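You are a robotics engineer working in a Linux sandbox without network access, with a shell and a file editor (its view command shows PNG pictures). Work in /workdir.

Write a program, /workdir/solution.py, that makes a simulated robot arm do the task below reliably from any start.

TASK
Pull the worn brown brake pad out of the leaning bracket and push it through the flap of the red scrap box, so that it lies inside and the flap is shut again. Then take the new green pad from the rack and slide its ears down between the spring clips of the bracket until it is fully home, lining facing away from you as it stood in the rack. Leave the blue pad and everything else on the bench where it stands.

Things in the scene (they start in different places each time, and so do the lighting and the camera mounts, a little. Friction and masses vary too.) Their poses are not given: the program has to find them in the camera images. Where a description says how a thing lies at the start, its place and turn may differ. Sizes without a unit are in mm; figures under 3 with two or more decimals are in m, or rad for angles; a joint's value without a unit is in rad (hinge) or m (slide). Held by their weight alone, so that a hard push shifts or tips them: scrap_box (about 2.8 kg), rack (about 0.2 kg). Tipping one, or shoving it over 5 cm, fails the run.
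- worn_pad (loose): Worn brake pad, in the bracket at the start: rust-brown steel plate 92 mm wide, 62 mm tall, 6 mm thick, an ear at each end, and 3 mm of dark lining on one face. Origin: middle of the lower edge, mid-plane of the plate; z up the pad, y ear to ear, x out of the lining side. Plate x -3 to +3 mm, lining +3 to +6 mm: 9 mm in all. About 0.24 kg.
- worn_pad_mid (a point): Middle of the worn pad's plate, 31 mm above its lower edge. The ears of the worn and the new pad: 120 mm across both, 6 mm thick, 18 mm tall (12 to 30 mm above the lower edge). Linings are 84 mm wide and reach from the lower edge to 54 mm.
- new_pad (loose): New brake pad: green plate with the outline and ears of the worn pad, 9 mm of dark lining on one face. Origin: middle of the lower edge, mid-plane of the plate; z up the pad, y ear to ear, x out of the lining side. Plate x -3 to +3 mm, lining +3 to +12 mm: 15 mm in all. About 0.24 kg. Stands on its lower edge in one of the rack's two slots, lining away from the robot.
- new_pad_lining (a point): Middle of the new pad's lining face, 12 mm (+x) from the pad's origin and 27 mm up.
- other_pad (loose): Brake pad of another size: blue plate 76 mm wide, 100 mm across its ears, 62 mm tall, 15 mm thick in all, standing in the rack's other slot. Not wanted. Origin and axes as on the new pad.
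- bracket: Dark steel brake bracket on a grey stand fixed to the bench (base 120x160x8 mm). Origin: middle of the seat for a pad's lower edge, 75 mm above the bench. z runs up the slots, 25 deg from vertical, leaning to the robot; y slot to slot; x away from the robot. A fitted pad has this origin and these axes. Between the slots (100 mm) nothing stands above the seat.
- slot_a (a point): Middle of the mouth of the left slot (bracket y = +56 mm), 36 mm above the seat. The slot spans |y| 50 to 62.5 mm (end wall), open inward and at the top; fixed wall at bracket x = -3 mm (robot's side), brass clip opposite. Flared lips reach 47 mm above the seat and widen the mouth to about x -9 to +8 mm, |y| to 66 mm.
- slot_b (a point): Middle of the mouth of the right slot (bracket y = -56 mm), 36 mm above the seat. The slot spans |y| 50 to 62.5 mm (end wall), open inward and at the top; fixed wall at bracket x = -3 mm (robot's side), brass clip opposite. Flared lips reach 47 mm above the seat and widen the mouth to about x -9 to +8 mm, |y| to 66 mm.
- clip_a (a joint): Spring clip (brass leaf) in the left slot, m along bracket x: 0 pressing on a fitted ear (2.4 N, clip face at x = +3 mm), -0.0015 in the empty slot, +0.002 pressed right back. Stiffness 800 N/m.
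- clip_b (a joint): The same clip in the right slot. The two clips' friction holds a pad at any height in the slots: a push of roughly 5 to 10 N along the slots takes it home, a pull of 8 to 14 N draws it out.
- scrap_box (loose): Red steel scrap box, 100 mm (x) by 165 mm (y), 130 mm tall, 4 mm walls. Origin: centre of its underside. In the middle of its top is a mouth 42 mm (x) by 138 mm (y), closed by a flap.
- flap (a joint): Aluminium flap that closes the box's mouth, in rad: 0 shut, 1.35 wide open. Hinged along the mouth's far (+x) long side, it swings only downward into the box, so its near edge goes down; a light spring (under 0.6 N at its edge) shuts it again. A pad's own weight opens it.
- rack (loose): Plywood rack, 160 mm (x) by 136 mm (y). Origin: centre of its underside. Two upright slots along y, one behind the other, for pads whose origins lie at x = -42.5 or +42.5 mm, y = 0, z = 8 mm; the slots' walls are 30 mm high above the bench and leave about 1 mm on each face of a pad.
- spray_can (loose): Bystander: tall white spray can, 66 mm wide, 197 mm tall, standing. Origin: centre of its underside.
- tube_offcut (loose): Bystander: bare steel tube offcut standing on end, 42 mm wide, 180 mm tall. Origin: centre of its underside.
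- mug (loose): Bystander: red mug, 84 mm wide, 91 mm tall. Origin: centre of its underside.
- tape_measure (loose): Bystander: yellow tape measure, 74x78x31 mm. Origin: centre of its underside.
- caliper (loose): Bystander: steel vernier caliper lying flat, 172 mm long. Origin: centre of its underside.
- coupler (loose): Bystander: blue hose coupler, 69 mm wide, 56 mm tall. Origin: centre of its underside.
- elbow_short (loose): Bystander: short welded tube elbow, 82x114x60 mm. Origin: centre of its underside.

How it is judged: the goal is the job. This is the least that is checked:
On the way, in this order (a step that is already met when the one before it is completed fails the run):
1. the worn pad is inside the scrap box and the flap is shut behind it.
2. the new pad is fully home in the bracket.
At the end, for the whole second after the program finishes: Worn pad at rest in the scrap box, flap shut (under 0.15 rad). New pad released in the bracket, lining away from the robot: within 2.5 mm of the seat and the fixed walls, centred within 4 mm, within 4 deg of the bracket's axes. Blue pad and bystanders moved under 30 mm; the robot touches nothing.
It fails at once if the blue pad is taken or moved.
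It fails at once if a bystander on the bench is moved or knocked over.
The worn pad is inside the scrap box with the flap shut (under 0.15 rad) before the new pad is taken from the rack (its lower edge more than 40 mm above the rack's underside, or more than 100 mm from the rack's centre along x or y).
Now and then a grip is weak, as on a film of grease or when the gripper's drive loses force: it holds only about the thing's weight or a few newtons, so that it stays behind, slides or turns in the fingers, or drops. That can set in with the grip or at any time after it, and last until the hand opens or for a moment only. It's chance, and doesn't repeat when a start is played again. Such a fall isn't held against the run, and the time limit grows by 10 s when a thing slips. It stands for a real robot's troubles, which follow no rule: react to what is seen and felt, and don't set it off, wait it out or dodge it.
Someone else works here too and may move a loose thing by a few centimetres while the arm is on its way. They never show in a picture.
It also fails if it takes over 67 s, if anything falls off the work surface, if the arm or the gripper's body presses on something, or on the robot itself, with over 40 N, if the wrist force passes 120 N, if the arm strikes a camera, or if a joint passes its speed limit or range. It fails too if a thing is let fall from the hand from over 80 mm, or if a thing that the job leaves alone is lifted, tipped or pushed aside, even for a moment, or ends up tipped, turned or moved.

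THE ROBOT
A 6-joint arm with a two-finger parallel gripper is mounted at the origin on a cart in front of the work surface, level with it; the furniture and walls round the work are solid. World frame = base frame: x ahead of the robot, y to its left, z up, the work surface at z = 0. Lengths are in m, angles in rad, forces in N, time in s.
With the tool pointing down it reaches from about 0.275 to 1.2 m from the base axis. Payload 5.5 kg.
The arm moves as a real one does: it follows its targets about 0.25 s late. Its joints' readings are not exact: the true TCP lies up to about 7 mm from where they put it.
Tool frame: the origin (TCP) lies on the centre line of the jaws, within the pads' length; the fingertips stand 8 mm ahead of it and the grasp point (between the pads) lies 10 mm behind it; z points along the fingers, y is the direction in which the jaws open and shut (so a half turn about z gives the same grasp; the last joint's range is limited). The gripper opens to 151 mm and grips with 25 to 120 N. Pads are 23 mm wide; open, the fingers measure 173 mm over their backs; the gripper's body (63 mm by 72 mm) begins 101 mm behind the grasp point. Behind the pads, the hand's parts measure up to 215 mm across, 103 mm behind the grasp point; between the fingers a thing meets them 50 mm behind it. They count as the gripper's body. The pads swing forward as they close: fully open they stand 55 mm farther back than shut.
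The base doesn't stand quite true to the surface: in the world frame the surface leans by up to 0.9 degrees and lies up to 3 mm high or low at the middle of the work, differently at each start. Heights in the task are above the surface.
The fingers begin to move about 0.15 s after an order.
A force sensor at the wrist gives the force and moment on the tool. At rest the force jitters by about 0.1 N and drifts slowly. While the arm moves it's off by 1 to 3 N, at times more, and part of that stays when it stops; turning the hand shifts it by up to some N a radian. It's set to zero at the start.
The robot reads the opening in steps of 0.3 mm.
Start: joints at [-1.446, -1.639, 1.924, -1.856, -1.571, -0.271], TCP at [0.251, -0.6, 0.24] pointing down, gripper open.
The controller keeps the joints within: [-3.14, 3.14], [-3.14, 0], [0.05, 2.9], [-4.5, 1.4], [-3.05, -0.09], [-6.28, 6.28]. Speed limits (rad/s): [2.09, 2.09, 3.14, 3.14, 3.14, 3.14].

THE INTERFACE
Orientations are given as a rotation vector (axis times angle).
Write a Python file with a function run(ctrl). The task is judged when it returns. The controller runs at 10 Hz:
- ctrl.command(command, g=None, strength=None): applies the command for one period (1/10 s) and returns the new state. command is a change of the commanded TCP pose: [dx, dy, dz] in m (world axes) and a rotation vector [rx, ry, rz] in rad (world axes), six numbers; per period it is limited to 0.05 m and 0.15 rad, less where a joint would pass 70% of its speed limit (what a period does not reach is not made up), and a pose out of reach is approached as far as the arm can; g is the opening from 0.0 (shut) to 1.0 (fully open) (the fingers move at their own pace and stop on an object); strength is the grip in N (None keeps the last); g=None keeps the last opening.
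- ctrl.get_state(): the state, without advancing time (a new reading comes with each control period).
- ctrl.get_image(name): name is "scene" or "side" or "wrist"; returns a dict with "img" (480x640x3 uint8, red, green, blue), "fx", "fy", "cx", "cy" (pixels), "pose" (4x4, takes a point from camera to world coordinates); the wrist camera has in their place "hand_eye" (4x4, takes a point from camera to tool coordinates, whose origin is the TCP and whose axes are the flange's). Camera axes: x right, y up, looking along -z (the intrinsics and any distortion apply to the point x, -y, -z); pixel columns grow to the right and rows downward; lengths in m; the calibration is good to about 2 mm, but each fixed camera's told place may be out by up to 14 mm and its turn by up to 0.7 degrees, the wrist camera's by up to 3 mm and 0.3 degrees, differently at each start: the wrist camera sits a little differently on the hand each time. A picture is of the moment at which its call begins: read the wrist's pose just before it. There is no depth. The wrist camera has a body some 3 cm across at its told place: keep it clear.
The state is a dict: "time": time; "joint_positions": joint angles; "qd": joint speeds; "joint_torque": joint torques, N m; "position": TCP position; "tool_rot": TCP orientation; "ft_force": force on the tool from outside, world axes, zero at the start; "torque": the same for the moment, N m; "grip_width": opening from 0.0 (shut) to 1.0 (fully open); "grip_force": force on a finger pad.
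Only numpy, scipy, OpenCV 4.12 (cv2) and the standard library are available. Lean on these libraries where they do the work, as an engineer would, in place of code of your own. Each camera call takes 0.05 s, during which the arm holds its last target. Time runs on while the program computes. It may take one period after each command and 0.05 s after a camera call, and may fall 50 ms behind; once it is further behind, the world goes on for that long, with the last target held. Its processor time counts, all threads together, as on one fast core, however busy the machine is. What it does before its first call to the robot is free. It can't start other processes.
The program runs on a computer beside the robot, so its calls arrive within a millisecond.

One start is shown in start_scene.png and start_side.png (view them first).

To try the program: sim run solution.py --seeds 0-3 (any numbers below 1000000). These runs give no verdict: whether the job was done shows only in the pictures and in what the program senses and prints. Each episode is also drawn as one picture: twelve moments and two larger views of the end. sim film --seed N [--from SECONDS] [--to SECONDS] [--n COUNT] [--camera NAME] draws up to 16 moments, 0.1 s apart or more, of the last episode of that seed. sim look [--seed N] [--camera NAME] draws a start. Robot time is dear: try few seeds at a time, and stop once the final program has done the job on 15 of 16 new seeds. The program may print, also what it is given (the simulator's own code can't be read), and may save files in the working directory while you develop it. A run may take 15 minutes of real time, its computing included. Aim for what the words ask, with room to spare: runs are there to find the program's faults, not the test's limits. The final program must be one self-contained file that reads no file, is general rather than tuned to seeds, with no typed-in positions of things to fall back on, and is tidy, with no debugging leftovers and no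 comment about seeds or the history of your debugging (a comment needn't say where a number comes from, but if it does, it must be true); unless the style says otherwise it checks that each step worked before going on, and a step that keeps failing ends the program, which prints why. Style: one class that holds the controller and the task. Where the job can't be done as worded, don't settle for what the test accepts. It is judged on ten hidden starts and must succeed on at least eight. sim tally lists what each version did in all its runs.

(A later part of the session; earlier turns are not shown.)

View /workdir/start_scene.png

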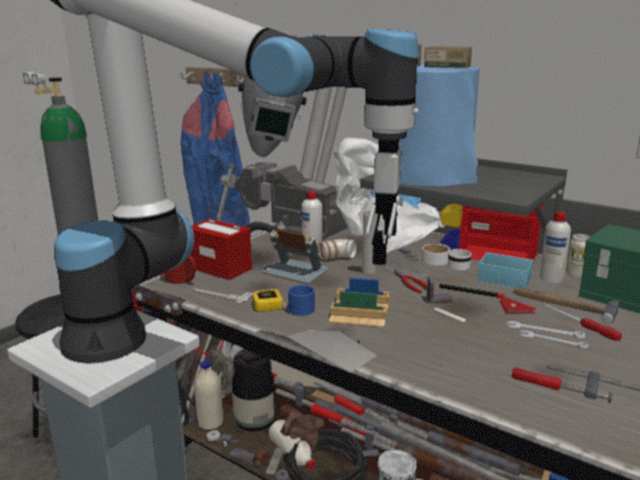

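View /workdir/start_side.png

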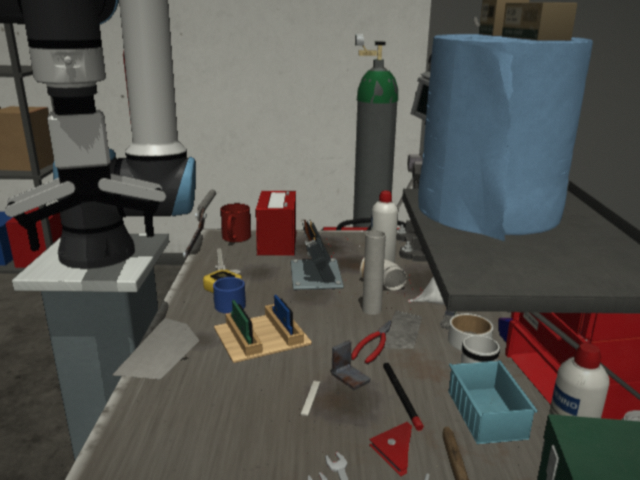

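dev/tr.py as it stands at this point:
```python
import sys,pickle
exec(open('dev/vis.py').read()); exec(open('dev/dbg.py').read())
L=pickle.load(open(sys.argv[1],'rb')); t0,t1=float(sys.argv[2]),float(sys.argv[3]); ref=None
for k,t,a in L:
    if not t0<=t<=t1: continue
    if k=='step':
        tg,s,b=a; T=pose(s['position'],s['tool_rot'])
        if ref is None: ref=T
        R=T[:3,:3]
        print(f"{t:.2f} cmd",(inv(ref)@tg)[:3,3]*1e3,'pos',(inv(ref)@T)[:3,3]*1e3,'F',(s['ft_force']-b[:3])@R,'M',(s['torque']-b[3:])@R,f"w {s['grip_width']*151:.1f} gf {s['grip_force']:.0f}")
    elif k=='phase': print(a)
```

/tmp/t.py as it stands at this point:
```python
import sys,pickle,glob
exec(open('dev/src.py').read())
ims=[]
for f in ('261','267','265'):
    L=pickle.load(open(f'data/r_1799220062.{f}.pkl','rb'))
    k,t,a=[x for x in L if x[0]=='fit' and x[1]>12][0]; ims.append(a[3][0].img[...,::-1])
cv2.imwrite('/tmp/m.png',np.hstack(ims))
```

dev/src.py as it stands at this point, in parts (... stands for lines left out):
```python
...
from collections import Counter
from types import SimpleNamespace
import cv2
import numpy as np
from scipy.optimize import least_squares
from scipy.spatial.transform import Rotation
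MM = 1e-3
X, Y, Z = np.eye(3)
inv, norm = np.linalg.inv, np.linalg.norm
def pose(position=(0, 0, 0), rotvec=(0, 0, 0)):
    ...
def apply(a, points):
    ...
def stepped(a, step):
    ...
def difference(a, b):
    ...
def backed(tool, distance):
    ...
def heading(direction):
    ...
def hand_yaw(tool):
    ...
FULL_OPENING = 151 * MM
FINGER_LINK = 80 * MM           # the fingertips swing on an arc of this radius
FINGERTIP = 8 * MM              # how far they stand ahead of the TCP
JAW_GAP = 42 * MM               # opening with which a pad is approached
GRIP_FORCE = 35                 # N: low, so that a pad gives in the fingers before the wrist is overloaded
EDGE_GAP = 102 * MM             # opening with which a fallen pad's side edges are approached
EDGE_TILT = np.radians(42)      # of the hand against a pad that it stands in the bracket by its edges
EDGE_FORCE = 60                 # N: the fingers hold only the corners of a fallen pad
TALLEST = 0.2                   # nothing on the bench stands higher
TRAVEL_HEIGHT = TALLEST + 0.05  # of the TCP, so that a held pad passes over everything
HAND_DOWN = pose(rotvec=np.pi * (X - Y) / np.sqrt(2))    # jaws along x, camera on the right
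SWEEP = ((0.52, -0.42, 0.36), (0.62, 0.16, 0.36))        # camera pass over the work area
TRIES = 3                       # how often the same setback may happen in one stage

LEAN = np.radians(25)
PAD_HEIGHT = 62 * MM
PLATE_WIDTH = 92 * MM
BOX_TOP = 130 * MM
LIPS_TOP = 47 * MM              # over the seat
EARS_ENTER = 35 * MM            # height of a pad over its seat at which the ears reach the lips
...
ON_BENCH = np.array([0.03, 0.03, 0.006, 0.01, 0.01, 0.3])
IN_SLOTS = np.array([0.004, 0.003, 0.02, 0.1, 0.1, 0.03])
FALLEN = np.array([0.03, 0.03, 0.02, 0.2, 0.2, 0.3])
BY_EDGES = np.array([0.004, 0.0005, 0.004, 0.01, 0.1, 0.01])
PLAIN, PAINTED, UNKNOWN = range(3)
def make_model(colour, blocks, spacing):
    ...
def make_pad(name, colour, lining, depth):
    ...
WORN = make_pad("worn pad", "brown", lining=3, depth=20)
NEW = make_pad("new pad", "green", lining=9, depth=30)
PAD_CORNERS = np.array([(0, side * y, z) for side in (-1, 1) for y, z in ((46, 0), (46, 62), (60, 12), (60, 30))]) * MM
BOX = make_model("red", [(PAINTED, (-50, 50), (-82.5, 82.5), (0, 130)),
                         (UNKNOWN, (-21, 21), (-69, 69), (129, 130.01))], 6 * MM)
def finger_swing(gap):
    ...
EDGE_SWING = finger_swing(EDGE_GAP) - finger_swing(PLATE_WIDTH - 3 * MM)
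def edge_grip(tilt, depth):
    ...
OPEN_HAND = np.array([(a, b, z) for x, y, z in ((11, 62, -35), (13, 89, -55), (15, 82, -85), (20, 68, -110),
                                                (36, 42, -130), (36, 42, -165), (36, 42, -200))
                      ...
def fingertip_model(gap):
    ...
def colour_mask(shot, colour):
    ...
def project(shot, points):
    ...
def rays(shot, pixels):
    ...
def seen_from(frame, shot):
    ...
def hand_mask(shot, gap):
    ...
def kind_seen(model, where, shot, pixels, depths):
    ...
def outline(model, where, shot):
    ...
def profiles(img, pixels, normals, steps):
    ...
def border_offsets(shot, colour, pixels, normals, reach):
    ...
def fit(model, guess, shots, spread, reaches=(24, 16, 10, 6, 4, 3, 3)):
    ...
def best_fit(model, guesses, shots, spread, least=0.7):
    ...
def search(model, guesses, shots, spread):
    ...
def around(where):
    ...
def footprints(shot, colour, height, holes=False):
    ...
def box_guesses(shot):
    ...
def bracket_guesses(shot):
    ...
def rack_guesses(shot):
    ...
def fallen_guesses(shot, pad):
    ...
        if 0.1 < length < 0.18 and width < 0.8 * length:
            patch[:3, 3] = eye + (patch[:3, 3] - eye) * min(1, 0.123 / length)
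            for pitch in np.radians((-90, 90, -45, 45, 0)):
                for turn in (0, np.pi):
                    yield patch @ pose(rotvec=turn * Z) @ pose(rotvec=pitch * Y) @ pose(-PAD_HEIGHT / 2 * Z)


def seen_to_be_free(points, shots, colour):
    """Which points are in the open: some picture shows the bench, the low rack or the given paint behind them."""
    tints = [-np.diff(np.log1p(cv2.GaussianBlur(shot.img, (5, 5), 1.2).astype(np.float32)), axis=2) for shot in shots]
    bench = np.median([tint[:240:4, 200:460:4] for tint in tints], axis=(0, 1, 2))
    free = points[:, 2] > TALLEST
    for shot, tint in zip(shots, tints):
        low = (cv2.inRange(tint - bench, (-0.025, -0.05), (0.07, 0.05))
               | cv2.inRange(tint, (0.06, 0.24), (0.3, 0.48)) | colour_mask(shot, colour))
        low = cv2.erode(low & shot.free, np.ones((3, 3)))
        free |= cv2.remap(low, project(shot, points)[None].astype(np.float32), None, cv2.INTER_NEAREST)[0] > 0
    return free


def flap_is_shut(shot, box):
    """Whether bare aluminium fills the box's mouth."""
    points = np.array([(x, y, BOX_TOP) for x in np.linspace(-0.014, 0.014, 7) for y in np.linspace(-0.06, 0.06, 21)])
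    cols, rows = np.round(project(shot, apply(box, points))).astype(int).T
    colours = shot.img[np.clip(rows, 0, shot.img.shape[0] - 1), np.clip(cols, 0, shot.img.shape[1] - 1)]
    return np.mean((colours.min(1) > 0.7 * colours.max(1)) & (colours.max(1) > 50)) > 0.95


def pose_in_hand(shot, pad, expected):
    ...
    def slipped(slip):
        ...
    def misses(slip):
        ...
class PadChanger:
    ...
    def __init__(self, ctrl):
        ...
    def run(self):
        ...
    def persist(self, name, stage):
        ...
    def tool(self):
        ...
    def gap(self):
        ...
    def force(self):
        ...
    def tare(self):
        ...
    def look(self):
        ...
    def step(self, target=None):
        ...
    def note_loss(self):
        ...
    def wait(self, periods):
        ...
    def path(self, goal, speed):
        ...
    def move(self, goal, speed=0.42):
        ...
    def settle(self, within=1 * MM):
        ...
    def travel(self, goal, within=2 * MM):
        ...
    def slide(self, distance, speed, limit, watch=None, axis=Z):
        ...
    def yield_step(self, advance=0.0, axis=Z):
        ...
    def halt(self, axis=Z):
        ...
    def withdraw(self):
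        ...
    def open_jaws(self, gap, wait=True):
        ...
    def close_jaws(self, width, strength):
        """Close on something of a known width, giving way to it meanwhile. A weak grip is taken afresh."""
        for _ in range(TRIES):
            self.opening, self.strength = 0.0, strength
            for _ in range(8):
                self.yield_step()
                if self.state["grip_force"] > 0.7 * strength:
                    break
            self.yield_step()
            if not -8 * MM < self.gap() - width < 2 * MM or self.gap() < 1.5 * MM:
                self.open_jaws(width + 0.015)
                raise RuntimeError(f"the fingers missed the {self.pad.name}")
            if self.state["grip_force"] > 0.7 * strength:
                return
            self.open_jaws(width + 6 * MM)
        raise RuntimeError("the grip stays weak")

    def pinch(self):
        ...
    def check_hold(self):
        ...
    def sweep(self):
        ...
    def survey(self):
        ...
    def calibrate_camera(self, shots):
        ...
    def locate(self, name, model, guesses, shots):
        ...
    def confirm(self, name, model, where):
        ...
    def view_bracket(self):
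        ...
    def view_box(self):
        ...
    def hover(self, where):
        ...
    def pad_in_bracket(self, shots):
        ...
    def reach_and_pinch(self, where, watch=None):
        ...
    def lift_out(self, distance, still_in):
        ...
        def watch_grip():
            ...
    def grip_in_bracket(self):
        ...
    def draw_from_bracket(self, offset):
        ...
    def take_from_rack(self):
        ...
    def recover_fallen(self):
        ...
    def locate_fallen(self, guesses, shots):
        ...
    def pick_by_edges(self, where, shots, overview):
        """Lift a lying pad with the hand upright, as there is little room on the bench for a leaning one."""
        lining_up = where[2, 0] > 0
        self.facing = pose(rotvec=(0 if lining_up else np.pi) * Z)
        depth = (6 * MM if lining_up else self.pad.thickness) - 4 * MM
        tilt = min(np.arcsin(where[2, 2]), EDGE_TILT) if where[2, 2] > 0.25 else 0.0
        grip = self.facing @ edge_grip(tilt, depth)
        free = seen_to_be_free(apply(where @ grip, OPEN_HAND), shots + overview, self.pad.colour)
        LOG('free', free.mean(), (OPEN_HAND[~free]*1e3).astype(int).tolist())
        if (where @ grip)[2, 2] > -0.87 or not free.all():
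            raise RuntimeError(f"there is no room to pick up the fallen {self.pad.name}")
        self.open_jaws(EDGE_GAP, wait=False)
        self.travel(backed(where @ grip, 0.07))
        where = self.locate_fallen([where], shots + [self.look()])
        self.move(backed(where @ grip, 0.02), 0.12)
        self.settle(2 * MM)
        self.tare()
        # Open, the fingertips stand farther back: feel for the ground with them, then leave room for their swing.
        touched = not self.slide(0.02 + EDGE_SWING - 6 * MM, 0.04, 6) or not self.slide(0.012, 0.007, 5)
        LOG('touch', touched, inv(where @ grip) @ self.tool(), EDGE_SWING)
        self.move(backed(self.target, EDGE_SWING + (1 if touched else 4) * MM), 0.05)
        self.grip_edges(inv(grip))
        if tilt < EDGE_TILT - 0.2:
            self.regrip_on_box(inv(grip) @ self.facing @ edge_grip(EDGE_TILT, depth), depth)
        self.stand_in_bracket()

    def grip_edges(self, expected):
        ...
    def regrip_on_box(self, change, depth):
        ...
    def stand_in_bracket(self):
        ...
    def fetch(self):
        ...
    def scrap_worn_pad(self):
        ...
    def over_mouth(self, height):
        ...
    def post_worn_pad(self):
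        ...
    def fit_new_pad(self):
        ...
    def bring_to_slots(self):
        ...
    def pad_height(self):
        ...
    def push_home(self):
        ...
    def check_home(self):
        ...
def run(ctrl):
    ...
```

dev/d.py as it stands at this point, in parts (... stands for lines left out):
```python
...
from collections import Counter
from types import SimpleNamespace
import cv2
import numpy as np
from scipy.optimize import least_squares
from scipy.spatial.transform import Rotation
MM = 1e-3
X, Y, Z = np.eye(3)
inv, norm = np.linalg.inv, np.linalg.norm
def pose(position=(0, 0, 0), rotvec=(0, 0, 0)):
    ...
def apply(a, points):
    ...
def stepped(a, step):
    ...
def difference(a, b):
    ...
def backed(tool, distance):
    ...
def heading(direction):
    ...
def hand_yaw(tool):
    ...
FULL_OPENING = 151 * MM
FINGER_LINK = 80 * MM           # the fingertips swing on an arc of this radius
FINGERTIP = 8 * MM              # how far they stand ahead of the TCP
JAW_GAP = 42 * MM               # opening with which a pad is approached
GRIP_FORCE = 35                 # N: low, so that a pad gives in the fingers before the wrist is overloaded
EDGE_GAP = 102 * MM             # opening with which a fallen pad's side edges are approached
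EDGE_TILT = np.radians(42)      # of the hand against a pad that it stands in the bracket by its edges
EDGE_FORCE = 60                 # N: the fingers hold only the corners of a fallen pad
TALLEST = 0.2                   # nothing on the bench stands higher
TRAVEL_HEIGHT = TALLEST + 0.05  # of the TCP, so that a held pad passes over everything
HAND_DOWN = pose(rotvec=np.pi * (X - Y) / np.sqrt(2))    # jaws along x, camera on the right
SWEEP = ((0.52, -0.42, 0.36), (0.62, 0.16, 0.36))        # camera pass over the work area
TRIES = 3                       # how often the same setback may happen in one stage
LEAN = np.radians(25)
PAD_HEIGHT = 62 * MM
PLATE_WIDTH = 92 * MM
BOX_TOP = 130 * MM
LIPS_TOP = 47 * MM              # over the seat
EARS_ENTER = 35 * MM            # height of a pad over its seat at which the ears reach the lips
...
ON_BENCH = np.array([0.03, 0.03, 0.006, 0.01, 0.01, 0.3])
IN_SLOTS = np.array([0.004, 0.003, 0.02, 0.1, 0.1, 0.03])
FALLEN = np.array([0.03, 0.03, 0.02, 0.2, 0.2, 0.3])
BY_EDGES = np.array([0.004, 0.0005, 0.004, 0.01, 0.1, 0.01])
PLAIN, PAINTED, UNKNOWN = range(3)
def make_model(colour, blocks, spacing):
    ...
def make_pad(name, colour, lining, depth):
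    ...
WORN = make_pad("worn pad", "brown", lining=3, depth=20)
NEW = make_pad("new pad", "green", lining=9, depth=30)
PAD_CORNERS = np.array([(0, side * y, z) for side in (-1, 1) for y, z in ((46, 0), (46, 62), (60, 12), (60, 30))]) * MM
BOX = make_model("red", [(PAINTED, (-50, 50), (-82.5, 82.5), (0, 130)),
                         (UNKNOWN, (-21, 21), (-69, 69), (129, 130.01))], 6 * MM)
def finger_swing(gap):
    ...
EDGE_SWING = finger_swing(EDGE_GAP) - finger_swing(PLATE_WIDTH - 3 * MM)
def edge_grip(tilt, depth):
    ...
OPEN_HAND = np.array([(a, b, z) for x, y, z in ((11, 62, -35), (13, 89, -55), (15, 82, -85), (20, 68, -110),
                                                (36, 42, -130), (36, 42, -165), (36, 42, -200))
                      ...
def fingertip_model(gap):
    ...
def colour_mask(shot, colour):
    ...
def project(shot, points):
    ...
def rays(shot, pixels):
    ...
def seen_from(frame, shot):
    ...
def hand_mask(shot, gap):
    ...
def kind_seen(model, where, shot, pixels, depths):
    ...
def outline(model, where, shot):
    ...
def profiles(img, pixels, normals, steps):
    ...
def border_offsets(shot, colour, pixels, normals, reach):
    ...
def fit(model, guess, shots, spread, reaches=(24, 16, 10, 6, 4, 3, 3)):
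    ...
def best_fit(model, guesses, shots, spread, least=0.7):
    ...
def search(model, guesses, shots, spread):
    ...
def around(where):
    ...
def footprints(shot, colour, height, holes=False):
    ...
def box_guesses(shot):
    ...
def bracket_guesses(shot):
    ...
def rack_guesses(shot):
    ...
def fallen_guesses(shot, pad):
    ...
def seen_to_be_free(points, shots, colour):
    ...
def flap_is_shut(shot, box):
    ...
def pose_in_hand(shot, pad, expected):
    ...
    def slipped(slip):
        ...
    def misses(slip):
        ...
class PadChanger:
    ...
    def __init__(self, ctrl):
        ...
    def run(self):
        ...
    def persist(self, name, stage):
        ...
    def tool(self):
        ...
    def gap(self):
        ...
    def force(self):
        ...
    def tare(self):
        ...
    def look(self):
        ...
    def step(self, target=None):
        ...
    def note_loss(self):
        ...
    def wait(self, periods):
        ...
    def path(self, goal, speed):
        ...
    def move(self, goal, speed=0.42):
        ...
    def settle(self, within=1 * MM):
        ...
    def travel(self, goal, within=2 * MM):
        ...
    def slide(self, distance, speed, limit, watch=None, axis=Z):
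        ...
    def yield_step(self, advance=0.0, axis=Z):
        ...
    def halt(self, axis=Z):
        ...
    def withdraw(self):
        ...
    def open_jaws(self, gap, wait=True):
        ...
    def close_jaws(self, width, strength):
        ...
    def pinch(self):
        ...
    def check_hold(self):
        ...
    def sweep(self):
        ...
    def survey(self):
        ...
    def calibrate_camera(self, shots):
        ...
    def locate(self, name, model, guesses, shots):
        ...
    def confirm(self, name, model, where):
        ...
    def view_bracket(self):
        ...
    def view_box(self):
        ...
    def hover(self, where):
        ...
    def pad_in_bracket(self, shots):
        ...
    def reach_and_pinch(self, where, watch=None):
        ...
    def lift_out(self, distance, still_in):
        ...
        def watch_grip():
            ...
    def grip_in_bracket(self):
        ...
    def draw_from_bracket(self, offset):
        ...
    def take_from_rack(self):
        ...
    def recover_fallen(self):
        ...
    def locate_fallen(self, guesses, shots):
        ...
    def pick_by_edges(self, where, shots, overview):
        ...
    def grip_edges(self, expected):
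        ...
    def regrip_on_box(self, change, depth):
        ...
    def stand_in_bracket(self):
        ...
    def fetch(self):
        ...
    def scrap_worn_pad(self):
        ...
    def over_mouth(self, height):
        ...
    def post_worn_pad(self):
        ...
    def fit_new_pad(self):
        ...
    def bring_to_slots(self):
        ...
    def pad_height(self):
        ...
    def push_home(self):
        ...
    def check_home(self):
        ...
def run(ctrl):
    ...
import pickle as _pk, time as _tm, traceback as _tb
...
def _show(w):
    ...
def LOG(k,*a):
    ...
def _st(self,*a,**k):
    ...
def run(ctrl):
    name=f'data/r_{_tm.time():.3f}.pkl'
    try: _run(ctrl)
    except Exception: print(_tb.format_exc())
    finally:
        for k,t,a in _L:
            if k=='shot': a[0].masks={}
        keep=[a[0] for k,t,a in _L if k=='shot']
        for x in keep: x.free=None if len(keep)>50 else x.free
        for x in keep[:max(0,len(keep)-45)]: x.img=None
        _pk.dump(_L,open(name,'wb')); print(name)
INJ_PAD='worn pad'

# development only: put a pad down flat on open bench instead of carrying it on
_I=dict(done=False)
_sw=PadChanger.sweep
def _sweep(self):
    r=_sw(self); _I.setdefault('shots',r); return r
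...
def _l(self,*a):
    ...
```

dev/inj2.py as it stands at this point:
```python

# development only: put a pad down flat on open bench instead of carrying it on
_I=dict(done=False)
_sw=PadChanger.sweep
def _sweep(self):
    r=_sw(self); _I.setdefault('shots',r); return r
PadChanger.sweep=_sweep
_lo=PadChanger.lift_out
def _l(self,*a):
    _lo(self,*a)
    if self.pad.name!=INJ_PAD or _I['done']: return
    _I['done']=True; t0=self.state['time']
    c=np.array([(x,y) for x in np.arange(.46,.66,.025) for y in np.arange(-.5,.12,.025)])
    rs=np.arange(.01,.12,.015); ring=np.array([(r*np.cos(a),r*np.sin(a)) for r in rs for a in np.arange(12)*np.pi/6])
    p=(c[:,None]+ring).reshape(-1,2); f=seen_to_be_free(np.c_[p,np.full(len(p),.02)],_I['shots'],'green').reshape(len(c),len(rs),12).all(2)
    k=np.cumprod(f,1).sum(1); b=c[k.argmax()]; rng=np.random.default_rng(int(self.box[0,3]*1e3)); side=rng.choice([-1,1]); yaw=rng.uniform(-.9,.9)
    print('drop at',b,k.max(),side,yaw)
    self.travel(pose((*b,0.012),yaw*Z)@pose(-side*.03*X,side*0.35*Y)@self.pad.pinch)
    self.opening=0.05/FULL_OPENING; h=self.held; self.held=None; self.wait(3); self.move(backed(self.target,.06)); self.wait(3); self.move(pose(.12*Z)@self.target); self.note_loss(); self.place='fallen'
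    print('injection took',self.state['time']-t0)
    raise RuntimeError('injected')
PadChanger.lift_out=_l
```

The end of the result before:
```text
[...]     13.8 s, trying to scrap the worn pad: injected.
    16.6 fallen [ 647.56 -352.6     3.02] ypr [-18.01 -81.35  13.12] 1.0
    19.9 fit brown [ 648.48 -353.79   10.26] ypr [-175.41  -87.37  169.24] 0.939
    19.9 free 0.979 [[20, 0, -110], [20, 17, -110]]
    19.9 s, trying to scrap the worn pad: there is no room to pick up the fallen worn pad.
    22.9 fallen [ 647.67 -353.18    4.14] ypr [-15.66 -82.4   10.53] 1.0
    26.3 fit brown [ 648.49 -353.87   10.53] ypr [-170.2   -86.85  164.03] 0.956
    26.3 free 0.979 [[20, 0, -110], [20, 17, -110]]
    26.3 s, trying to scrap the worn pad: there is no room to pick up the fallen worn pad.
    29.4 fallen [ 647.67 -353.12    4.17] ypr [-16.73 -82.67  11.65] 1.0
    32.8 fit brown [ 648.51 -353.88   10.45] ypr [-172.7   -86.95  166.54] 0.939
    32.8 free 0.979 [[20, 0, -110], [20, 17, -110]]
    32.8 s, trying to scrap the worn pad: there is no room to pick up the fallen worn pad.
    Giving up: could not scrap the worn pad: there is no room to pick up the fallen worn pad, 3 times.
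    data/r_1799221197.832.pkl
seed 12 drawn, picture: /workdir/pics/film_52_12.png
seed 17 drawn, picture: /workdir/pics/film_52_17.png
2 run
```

```bash
cd /workdir; f=data/r_1799220840.971.pkl; python3 dev/tr.py $f 52 53 | cut -c1-140; python3 dev/tr.py $f 58.2 61 | cut -c1-140; sim film --seed 15 --from 58.3 --to 61.3 --n 12 --camera wrist
```

```text
52.06 cmd [-0.08 -0.11  1.69] pos [0. 0. 0.] F [ -3.37  -3.97 -11.59] M [ 0.65 -1.77  0.23] w 102.0 gf 6
52.16 cmd [-0.08 -0.11 -0.  ] pos [0.1  0.17 0.31] F [-10.94 -11.52 -31.26] M [ 2.42 -4.84  0.71] w 102.0 gf 15
52.26 cmd [-0.08 -0.11 -1.46] pos [0.09 0.13 0.19] F [ -8.15  -8.85 -21.85] M [ 1.87 -3.65  0.53] w 102.0 gf 11
52.36 cmd [-0.08 -0.11 -4.38] pos [-0.08 -0.05 -0.31] F [-0.4  -0.83 -0.58] M [ 0.07 -0.45  0.03] w 102.0 gf 0
52.46 cmd [-0.08 -0.11 -5.85] pos [-0.09 -0.13 -1.69] F [ 0.11 -0.74  0.07] M [-0.04 -0.2  -0.02] w 102.0 gf 0
52.56 cmd [-0.08 -0.11 -5.85] pos [-0.07 -0.11 -3.36] F [-0.06 -1.27 -0.08] M [-0.03 -0.2  -0.01] w 102.0 gf 0
52.66 cmd [-0.08 -0.11 -5.85] pos [-0.03 -0.1  -4.56] F [ 0.11 -0.48  0.05] M [-0.03 -0.2  -0.01] w 102.0 gf 0
52.76 cmd [-0.08 -0.11 -5.85] pos [-0.05 -0.11 -5.22] F [ 0.35 -0.72  0.11] M [-0.04 -0.2  -0.01] w 102.0 gf 0
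52.86 cmd [-0.08 -0.11 -5.85] pos [-0.01 -0.09 -5.57] F [ 0.39 -0.59  0.33] M [-0.03 -0.22 -0.  ] w 102.0 gf 0
52.96 cmd [-0.08 -0.11 -5.85] pos [-0.06 -0.11 -5.71] F [ 0.76 -0.72  0.35] M [-0.05 -0.19 -0.01] w 95.5 gf 0
58.21 cmd [ 0.21 -0.14  1.58] pos [0. 0. 0.] F [ 0.27  0.17 -0.35] M [ 0.01 -0.23 -0.  ] w 89.1 gf 73
58.31 cmd [ 0.19 -0.13  2.36] pos [ 0.14 -0.11  0.59] F [-0.16  0.63 -2.98] M [-0.02 -0.29  0.  ] w 89.1 gf 73
58.41 cmd [ 0.16 -0.13  3.14] pos [ 0.3  -0.22  1.15] F [-0.64  1.32 -6.77] M [-0.1  -0.42 -0.01] w 89.1 gf 73
58.51 cmd [ 0.23 -0.14  1.14] pos [ 0.59 -0.42  1.42] F [ -1.09   2.42 -11.77] M [-0.19 -0.59 -0.02] w 89.1 gf 74
58.61 cmd [ 0.23 -0.14  1.14] pos [ 0.63 -0.44  1.31] F [ 0.26  1.36 -8.21] M [ 0.1  -0.13  0.02] w 89.1 gf 73
58.71 cmd [ 0.23 -0.14  1.14] pos [ 0.41 -0.27  1.34] F [ 0.17  0.03 -2.49] M [-0.02 -0.16  0.01] w 95.5 gf 0
58.81 cmd [ 0.23 -0.14  1.14] pos [ 0.22 -0.15  1.37] F [ 0.48  0.18 -2.4 ] M [ 0.01 -0.12  0.  ] w 102.0 gf 0
58.91 cmd [ 0.47 -0.14  0.7 ] pos [ 0.24 -0.19  1.25] F [ 1.17  0.24 -2.31] M [ 0.   -0.05  0.  ] w 102.0 gf 0
59.01 cmd [ 0.96 -0.14 -0.2 ] pos [ 0.59 -0.18  1.06] F [ 1.95  0.56 -2.16] M [ 0.01 -0.03  0.01] w 102.0 gf 0
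59.11 cmd [ 1.68 -0.14 -1.54] pos [ 1.08 -0.18  0.96] F [ 1.22  0.02 -2.48] M [ 0.   -0.08 -0.01] w 102.0 gf 0
59.21 cmd [ 2.41 -0.13 -2.88] pos [ 1.87 -0.31  0.96] F [ 1.5  -0.13 -1.82] M [-0.   -0.35 -0.  ] w 102.0 gf 0
59.31 cmd [ 3.14 -0.13 -4.22] pos [ 2.82 -0.53  1.02] F [ 0.75 -0.62 -2.26] M [ 0.01 -0.66 -0.  ] w 102.0 gf 0
59.41 cmd [ 3.86 -0.13 -5.56] pos [ 4.01 -0.9   0.84] F [ 1.61  1.26 -2.98] M [ 0.01 -0.97 -0.01] w 102.0 gf 0
59.51 cmd [ 4.59 -0.13 -6.9 ] pos [ 5.39 -1.41  0.37] F [ 1.94  0.87 -3.51] M [ 0.03 -1.28  0.02] w 102.0 gf 0
59.61 cmd [ 5.08 -0.13 -7.79] pos [ 6.73 -1.94 -0.42] F [ 1.51 -0.22 -2.13] M [ 0.05 -1.64  0.02] w 102.0 gf 0
59.71 cmd [ 5.32 -0.13 -8.23] pos [ 7.27 -2.1  -1.85] F [ 0.6   0.45 -1.95] M [ 0.05 -1.93 -0.  ] w 102.0 gf 0
59.81 cmd [ 5.32 -0.13 -8.23] pos [ 6.91 -1.75 -3.64] F [-0.54  0.55 -1.2 ] M [ 0.04 -2.15  0.  ] w 102.0 gf 0
59.91 cmd [ 5.32 -0.13 -8.23] pos [ 6.18 -1.11 -5.3 ] F [ 0.17  0.44 -1.93] M [ 0.02 -2.21  0.  ] w 102.0 gf 0
60.01 cmd [ 5.32 -0.13 -8.23] pos [ 5.74 -0.71 -6.66] F [ 2.13  0.33 -1.5 ] M [-0.01 -2.24  0.  ] w 102.0 gf 0
60.11 cmd [ 5.32 -0.13 -8.23] pos [ 5.48 -0.43 -7.41] F [ 1.41  0.3  -1.38] M [-0.   -2.21  0.  ] w 102.0 gf 0
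60.21 cmd [ 5.32 -0.13 -8.23] pos [ 5.4  -0.28 -7.83] F [ 1.63 -0.08 -2.06] M [ 0.01 -2.2   0.  ] w 102.0 gf 0
60.31 cmd [ 5.32 -0.13 -8.23] pos [ 5.36 -0.21 -8.05] F [ 1.53  0.19 -1.89] M [ 0.01 -2.2   0.  ] w 102.0 gf 0
60.41 cmd [ 5.32 -0.13 -8.23] pos [ 5.31 -0.17 -8.13] F [ 1.77  0.09 -1.57] M [ 0.01 -2.2   0.  ] w 95.5 gf 0
60.51 cmd [ 5.32 -0.13 -8.23] pos [ 5.98 -0.63 -9.42] F [  8.26   0.49 -13.36] M [-0.31  0.15 -0.05] w 84.1 gf 66
60.61 cmd [ 5.57 -0.11 -8.47] pos [ 6.07 -0.74 -9.67] F [  8.2    0.38 -13.37] M [-0.26  0.12 -0.05] w 83.0 gf 65
60.71 cmd [ 5.57 -0.11 -8.47] pos [ 6.14 -0.7  -9.73] F [  7.8    0.36 -12.9 ] M [-0.18 -0.   -0.06] w 83.0 gf 66
60.81 cmd [ 5.57 -0.11 -8.47] pos [ 5.77 -0.4  -8.96] F [ 1.21  0.18 -1.59] M [-0.05 -2.3  -0.  ] w 89.1 gf 0
60.91 cmd [ 5.57 -0.11 -8.47] pos [ 5.51 -0.14 -8.46] F [ 1.67 -0.41 -1.76] M [-0.02 -2.22 -0.01] w 105.0 gf 0
picture: /workdir/pics/part_2_15.png
```

```bash
cd /workdir; cat > /tmp/t.py <<'E'
import sys,pickle,glob
exec(open('dev/src.py').read())
L=pickle.load(open('data/r_1799220380.345.pkl','rb'))
for k,t,a in L:
    if k=='shot' and (t>32 and t<46 or t<3):
        s=seen_from(a[0].tool,a[0]); s.free=np.ones_like(s.free); g=a[1]['grip_width']*.151
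        if t<3: s.camera=pose((.00179,-.0008,0))@s.camera
        p,sc=fit(fingertip_model(g),pose(-finger_swing(g)*Z),[s],np.array([1e-4,1e-3,1e-2,1e-4,1e-4,1e-4]),(12,8,6,4,3))
        print(round(t,1),round(g*1e3,1),round(finger_swing(g)*1e3,1),(p[:3,3]*1e3).round(1),sc)
E
python3 /tmp/t.py
```

View /workdir/pics/part_2_15.png

```text
1.3 41.9 2.8 [-0.   0.  -2.4] 1.0
1.6 41.9 2.8 [-0.   0.  -2.4] 0.9658119658119659
1.8 41.9 2.8 [-0.   0.  -2.3] 1.0
2.0 41.9 2.8 [-0.  -0.  -1.8] 0.8095238095238095
2.3 41.9 2.8 [-0.  0. -2.] 0.8903133903133901
2.5 41.9 2.8 [-0.  -0.1 -2.3] 0.8803418803418803
2.8 41.9 2.8 [-0.   0.1 -2.7] 1.0
32.8 41.9 2.8 [-0.   0.  -2.3] 1.0
34.2 102.0 18.4 [ -0.    0.1 -18.7] 1.0
38.6 90.0 13.8 [ -0.    0.1 -12.5] 0.5952380952380953
44.6 88.3 13.3 [ -0.   -0.  -14.7] 0.8095238095238095
```

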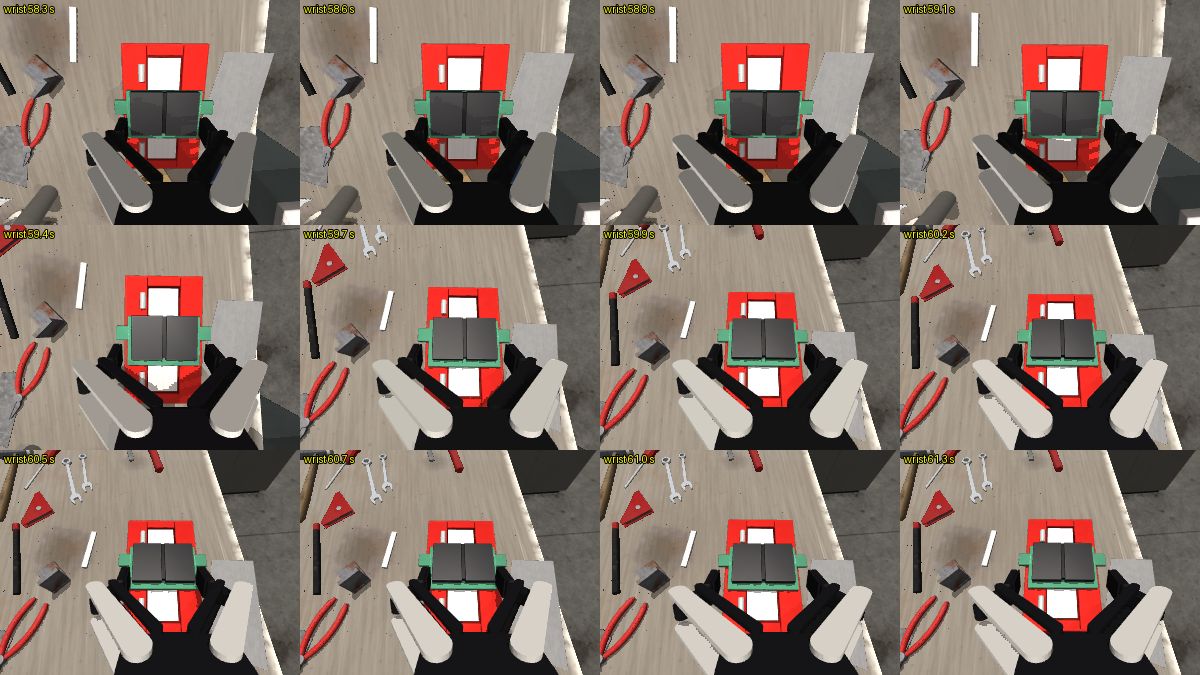

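```bash
cd /workdir; python3 - <<'E'
s=open('dev/src.py').read()
def rep(a,b):
    global s
    assert s.count(a)==1,a
    s=s.replace(a,b)
i=s.index('def seen_to_be_free'); j=s.index('def flap_is_shut')
s=s[:i]+'''def seen_to_be_free(points, shots, pad_points):
    """Which points are in the open: some picture shows the bench, the low rack or a lying pad behind them."""
    tints = [-np.diff(np.log1p(cv2.GaussianBlur(shot.img, (5, 5), 1.2).astype(np.float32)), axis=2) for shot in shots]
    bench = np.median([tint[:240:4, 200:460:4] for tint in tints], axis=(0, 1, 2))
    free = points[:, 2] > TALLEST
    for i, (shot, tint) in enumerate(zip(shots, tints)):
        low = cv2.inRange(tint - bench, (-0.025, -0.05), (0.07, 0.05)) | cv2.inRange(tint, (0.06, 0.24), (0.3, 0.48))
        if i == 0:      # the pad is known to be in plain view only in the first shot
            cv2.fillConvexPoly(low, cv2.convexHull(project(shot, pad_points).astype(np.int32)), 255)
        low = cv2.morphologyEx(low, cv2.MORPH_CLOSE, np.ones((5, 5))) & shot.free
        low = cv2.erode(low, np.ones((3, 3)))
        free |= cv2.remap(low, project(shot, points)[None].astype(np.float32), None, cv2.INTER_NEAREST)[0] > 0
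    return free


'''+s[j:]
rep("shots + overview, self.pad.colour)","shots[::-1] + overview, apply(where, self.pad.bare.points))")
rep("-8 * MM < self.gap() - width","-12 * MM < self.gap() - width")
rep("EDGE_FORCE = 60 ","EDGE_FORCE = 50 ")
rep("self.move(backed(self.target, EDGE_SWING + (1 if touched else 4) * MM), 0.05)","self.move(backed(self.target, EDGE_SWING + (0.5 if touched else 4) * MM), 0.05)")
# only the pad's silhouette in the close shots
rep('''def seen_to_be_free(points, shots, pad_points):''','''def seen_to_be_free(points, close_shots, other_shots, pad_points):''')
rep('''    tints = [-np.diff''','''    shots = close_shots + other_shots
    tints = [-np.diff''')
rep("if i == 0:      # the pad is known to be in plain view only in the first shot","if i < len(close_shots):        # in these the pad was seen, so nothing stands in front of it")
rep("shots[::-1] + overview,","shots, overview,")
open('dev/src.py','w').write(s)
E
sed -i "s/_I\['shots'\],'green')/[],_I['shots'],None)/" dev/inj2.py
(cat dev/src.py dev/wrap.py; echo "INJ_PAD='new pad'"; cat dev/inj2.py) > dev/d.py; sim run dev/d.py --seeds 11,15 | grep -v -e survey -e 'fit red' -e 'fit brown'| cut -c1-250; (cat dev/src.py dev/wrap.py; echo "INJ_PAD='worn pad'"; cat dev/inj2.py) > dev/d.py; sim run dev/d.py --seeds 12,17 | grep -v -e survey -e 'fit red' -e 'fit green'| cut -c1-250
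```

```text
seed 11: stopped at 67.00 s: out of time (67.0 s, 1.33 s of it while the program computed)
  peaks (forces smoothed over 0.04 s; joint_speed as a share of its limit): {'wrist_N': 39.93, 'joint_speed': 0.53}
  printed:
    3.3 cal [ 3.45 -1.52  0.  ] 0.961
    11.4 hold [-0.2   3.35]
    18.4 fit green [ 516.67 -230.13    7.28] ypr [-9.73  0.01 -0.  ] 1.0
    20.2 fit green [ 517.52 -229.01    4.95] ypr [-9.61 -0.02  0.01] 0.944
    drop at [ 0.54 -0.12] 7 -1 0.8515037324515952
    injection took 4.5
    27.2 s, trying to fit the new pad: injected.
    30.6 fallen [547.24 -97.42  -5.84] ypr [ 55.7  -67.06   2.39] 0.995
    34.0 fit green [550.32 -92.43   3.34] ypr [ 53.31 -85.53   4.8 ] 0.967
    34.0 free 1.0 []
    37.9 fit green [551.06 -92.46   2.7 ] ypr [ 77.44 -86.8  -19.62] 0.844
    41.0 touch True [0.12 0.47 6.39] ypr [-0.01  0.   -0.04] 0.005
    42.5 fit green [46.05 -0.08 -8.42] ypr [ -1.27  87.76 178.54] 0.88
    42.5 edge [-0.13  0.08 -0.55] ypr [ 0.05  2.24 -0.19]
    48.2 laid [ 4.2   0.33 -0.21] ypr [-0.05 -0.04  0.01]
    50.8 fit green [27.81  0.38 33.81] ypr [  0.14  46.47 179.89] 0.844
    50.8 edge [-5.46 -0.44 -2.55] ypr [-0.15 -0.71 -0.02]
    55.8 stood 0.02
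    59.3 fit green None 0.7
    59.3 s, trying to fit the new pad: the new pad is not in the bracket.
    62.2 fallen [530.21  80.78  88.9 ] ypr [-15.98   8.12   0.91] 0.977
    65.9 fit green [533.01  79.56  92.93] ypr [-16.32   6.61   0.07] 1.0
    data/r_1799221391.094.pkl
seed 15: ran (66.23 s, 0.88 s of it while the program computed)
  peaks (forces smoothed over 0.04 s; joint_speed as a share of its limit): {'wrist_N': 46.97, 'joint_speed': 0.41}
  printed:
    3.3 cal [0.86 2.55 0.  ] 0.978
    10.9 hold [-0.25  1.86]
    17.7 fit green [ 449.78 -246.51    7.19] ypr [24.45 -0.15 -0.01] 0.938
    19.3 fit green [ 449.73 -246.47    7.34] ypr [24.5  -0.11 -0.03] 0.972
    drop at [ 0.46 -0.1 ] 8 -1 0.10001832513994258
    injection took 4.199999999999999
    26.1 s, trying to fit the new pad: injected.
    29.8 fallen [ 477.63 -100.18   -9.83] ypr [173.71  47.48  -4.13] 0.866
    33.5 fit green [484.58 -98.04   7.03] ypr [-158.43  -83.51  155.73] 0.965
    33.5 free 1.0 []
    36.4 fit green [484.49 -98.64   7.85] ypr [-170.37  -85.54  167.62] 0.902
    39.1 touch True [0.17 0.22 4.18] ypr [ 0.01  0.01 -0.03] 0.005
    40.6 fit green [46.19  0.02 -5.12] ypr [ -3.71  88.09 176.12] 0.859
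    40.6 edge [-3.43 -0.02 -0.69] ypr [ 0.12  1.91 -0.17]
    45.3 laid [ 0.55  0.17 -0.22] ypr [-0.02 -0.03  0.  ]
    47.9 fit green [28.06 -0.73 33.61] ypr [ -0.27  46.52 179.45] 0.589
    47.9 edge [-1.86  0.76 -2.31] ypr [ 0.06 -0.43 -0.18]
    53.0 stood 0.009
    56.5 fit green [-0.6   0.98 10.04] ypr [-0.13  0.53  2.63] 1.0
    57.8 fit green [-0.29  0.84  9.49] ypr [ 0.23 -0.14  2.34] 0.997
    61.4 seat False 0.0
    62.1 seat2 0.0
    64.8 fit green [-0.29  0.48  0.5 ] ypr [0.   0.05 0.36] 1.0
    Done: the worn pad is in the scrap box and the new pad is home.
    data/r_1799221391.062.pkl
seed 11 drawn, picture: /workdir/pics/film_54_11.png
seed 15 drawn, picture: /workdir/pics/film_54_15.png
2 run
seed 12: ran (55.38 s, 1.73 s of it while the program computed)
  peaks (forces smoothed over 0.04 s; joint_speed as a share of its limit): {'wrist_N': 37.68, 'joint_speed': 0.46}
  printed:
    3.3 cal [0.08 0.06 0.  ] 0.885
    5.5 fit brown [ 443.56 -282.2    79.33] ypr [-11.25 -25.    -0.02] 0.986
    7.0 fit brown [ 443.61 -281.97   78.05] ypr [-10.9  -25.22  -0.18] 0.969
    drop at [ 0.46 -0.5 ] 8 -1 -0.21511065367476323
    injection took 4.1
    13.7 s, trying to scrap the worn pad: injected.
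    16.6 fallen [ 495.42 -506.73    3.67] ypr [ -5.03 -65.59  -8.06] 1.0
    20.1 fit brown [ 496.05 -508.47   14.1 ] ypr [171.92 -85.46 175.42] 0.962
    20.1 free 1.0 []
    22.9 fit brown [ 496.21 -508.25   13.43] ypr [173.24 -85.07 174.09] 0.91
    25.7 touch True [0.14 0.33 3.8 ] ypr [ 0.01  0.01 -0.05] 0.005
    27.2 fit brown [46.11 -0.06 -4.66] ypr [ -1.66  87.49 178.27] 0.935
    27.2 edge [-3.88  0.06 -0.61] ypr [ 0.07  2.51 -0.07]
    31.6 laid [ 2.3   0.41 -0.18] ypr [-0.05 -0.02 -0.  ]
    34.1 s, trying to scrap the worn pad: the fingers missed the worn pad.
    38.2 fallen [ 603.08 -256.2   143.88] ypr [105.18 -86.76 150.22] 0.996
    41.2 fit brown [ 603.05 -256.21  141.88] ypr [106.73 -87.44 148.71] 0.941
    41.2 free 0.99 [[-11, 46, -35]]
    41.2 s, trying to scrap the worn pad: there is no room to pick up the fallen worn pad.
    44.6 fallen [ 603.06 -256.16  143.89] ypr [105.45 -86.56 149.96] 0.996
    47.6 fit brown [ 603.07 -256.16  141.91] ypr [103.97 -87.29 151.49] 0.978
    47.6 free 0.99 [[-11, 46, -35]]
    47.6 s, trying to scrap the worn pad: there is no room to pick up the fallen worn pad.
    50.9 fallen [ 603.07 -256.18  143.83] ypr [105.68 -86.75 149.75] 0.996
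    53.9 fit brown [ 603.05 -256.18  141.96] ypr [104.58 -87.21 150.85] 0.978
    53.9 free 0.99 [[-11, 46, -35]]
    53.9 s, trying to scrap the worn pad: there is no room to pick up the fallen worn pad.
    Giving up: could not scrap the worn pad: there is no room to pick up the fallen worn pad, 3 times.
    data/r_1799221655.299.pkl
seed 17: ran (34.89 s, 0.84 s of it while the program computed)
  peaks (forces smoothed over 0.04 s; joint_speed as a share of its limit): {'wrist_N': 30.39, 'joint_speed': 0.44}
  printed:
    3.3 cal [-0.79 -0.04  0.  ] 0.91
    5.0 fit brown [508.01  14.07  82.24] ypr [ -4.87 -25.03   0.14] 1.0
    6.6 fit brown [507.99  14.1   82.48] ypr [ -4.9  -24.99   0.24] 0.969
    drop at [ 0.64 -0.17] 8 -1 -0.10505815033939891
    injection took 4.300000000000001
    13.4 s, trying to scrap the worn pad: injected.
    16.6 fallen [ 671.97 -178.51    6.73] ypr [-13.42 -75.45   8.02] 1.0
    19.6 fit brown [ 673.7  -178.94   12.84] ypr [-165.05  -87.29  158.94] 0.946
    19.6 free 1.0 []
    22.5 fit brown [ 674.48 -178.63   11.5 ] ypr [-178.97  -84.16  173.  ] 0.96
    25.1 touch True [0.17 0.15 2.62] ypr [ 0.    0.02 -0.03] 0.005
    26.6 fit brown [46.95 -0.04 -4.09] ypr [ -0.17  86.42 179.82] 0.93
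    26.6 edge [-4.46  0.04 -1.45] ypr [ 0.01  3.58 -0.01]
    30.9 laid [ 1.3   0.15 -0.25] ypr [-0.02 -0.03  0.  ]
    33.5 fit brown None 0.5
    Traceback (most recent call last):
      File "/workdir/dev/d.py", line 1000, in run
        try: _run(ctrl)
             ~~~~^^^^^^
      File "/workdir/dev/d.py", line 980, in run
        PadChanger(ctrl).run()
        ~~~~~~~~~~~~~~~~~~~~^^
      File "/workdir/dev/d.py", line 440, in run
        self.persist("scrap the worn pad", self.scrap_worn_pad)
        ~~~~~~~~~~~~^^^^^^^^^^^^^^^^^^^^^^^^^^^^^^^^^^^^^^^^^^^
      File "/workdir/dev/d.py", line 451, in persist
        return stage()
      File "/workdir/dev/d.py", line 881, in scrap_worn_pad
        offset = self.fetch()
      File "/workdir/dev/d.py", line 871, in fetch
        self.recover_fallen()
        ~~~~~~~~~~~~~~~~~~~^^
      File "/workdir/dev/d.py", line 792, in recover_fallen
        self.pick_by_edges(where, shots, overview)
        ~~~~~~~~~~~~~~~~~~^^^^^^^^^^^^^^^^^^^^^^^^
      File "/workdir/dev/d.py", line 823, in pick_by_edges
        self.regrip_on_box(inv(grip) @ self.facing @ edge_grip(EDGE_TILT, depth), depth)
        ~~~~~~~~~~~~~~~~~~^^^^^^^^^^^^^^^^^^^^^^^^^^^^^^^^^^^^^^^^^^^^^^^^^^^^^^^^^^^^^^
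      File "/workdir/dev/d.py", line 851, in regrip_on_box
        self.grip_edges(expected)
        ~~~~~~~~~~~~~~~^^^^^^^^^^
      File "/workdir/dev/d.py", line 834, in grip_edges
        LOG('edge', inv(self.held) @ seen)
                    ~~~~~~~~~~~~~~~^~~~~~
    ValueError: matmul: Input operand 1 does not have enough dimensions (has 0, gufunc core with signature (n?,k),(k,m?)->(n?,m?) requires 1)
    
    data/r_1799221655.337.pkl
seed 12 drawn, picture: /workdir/pics/film_56_12.png
seed 17 drawn, picture: /workdir/pics/film_56_17.png
2 run
```

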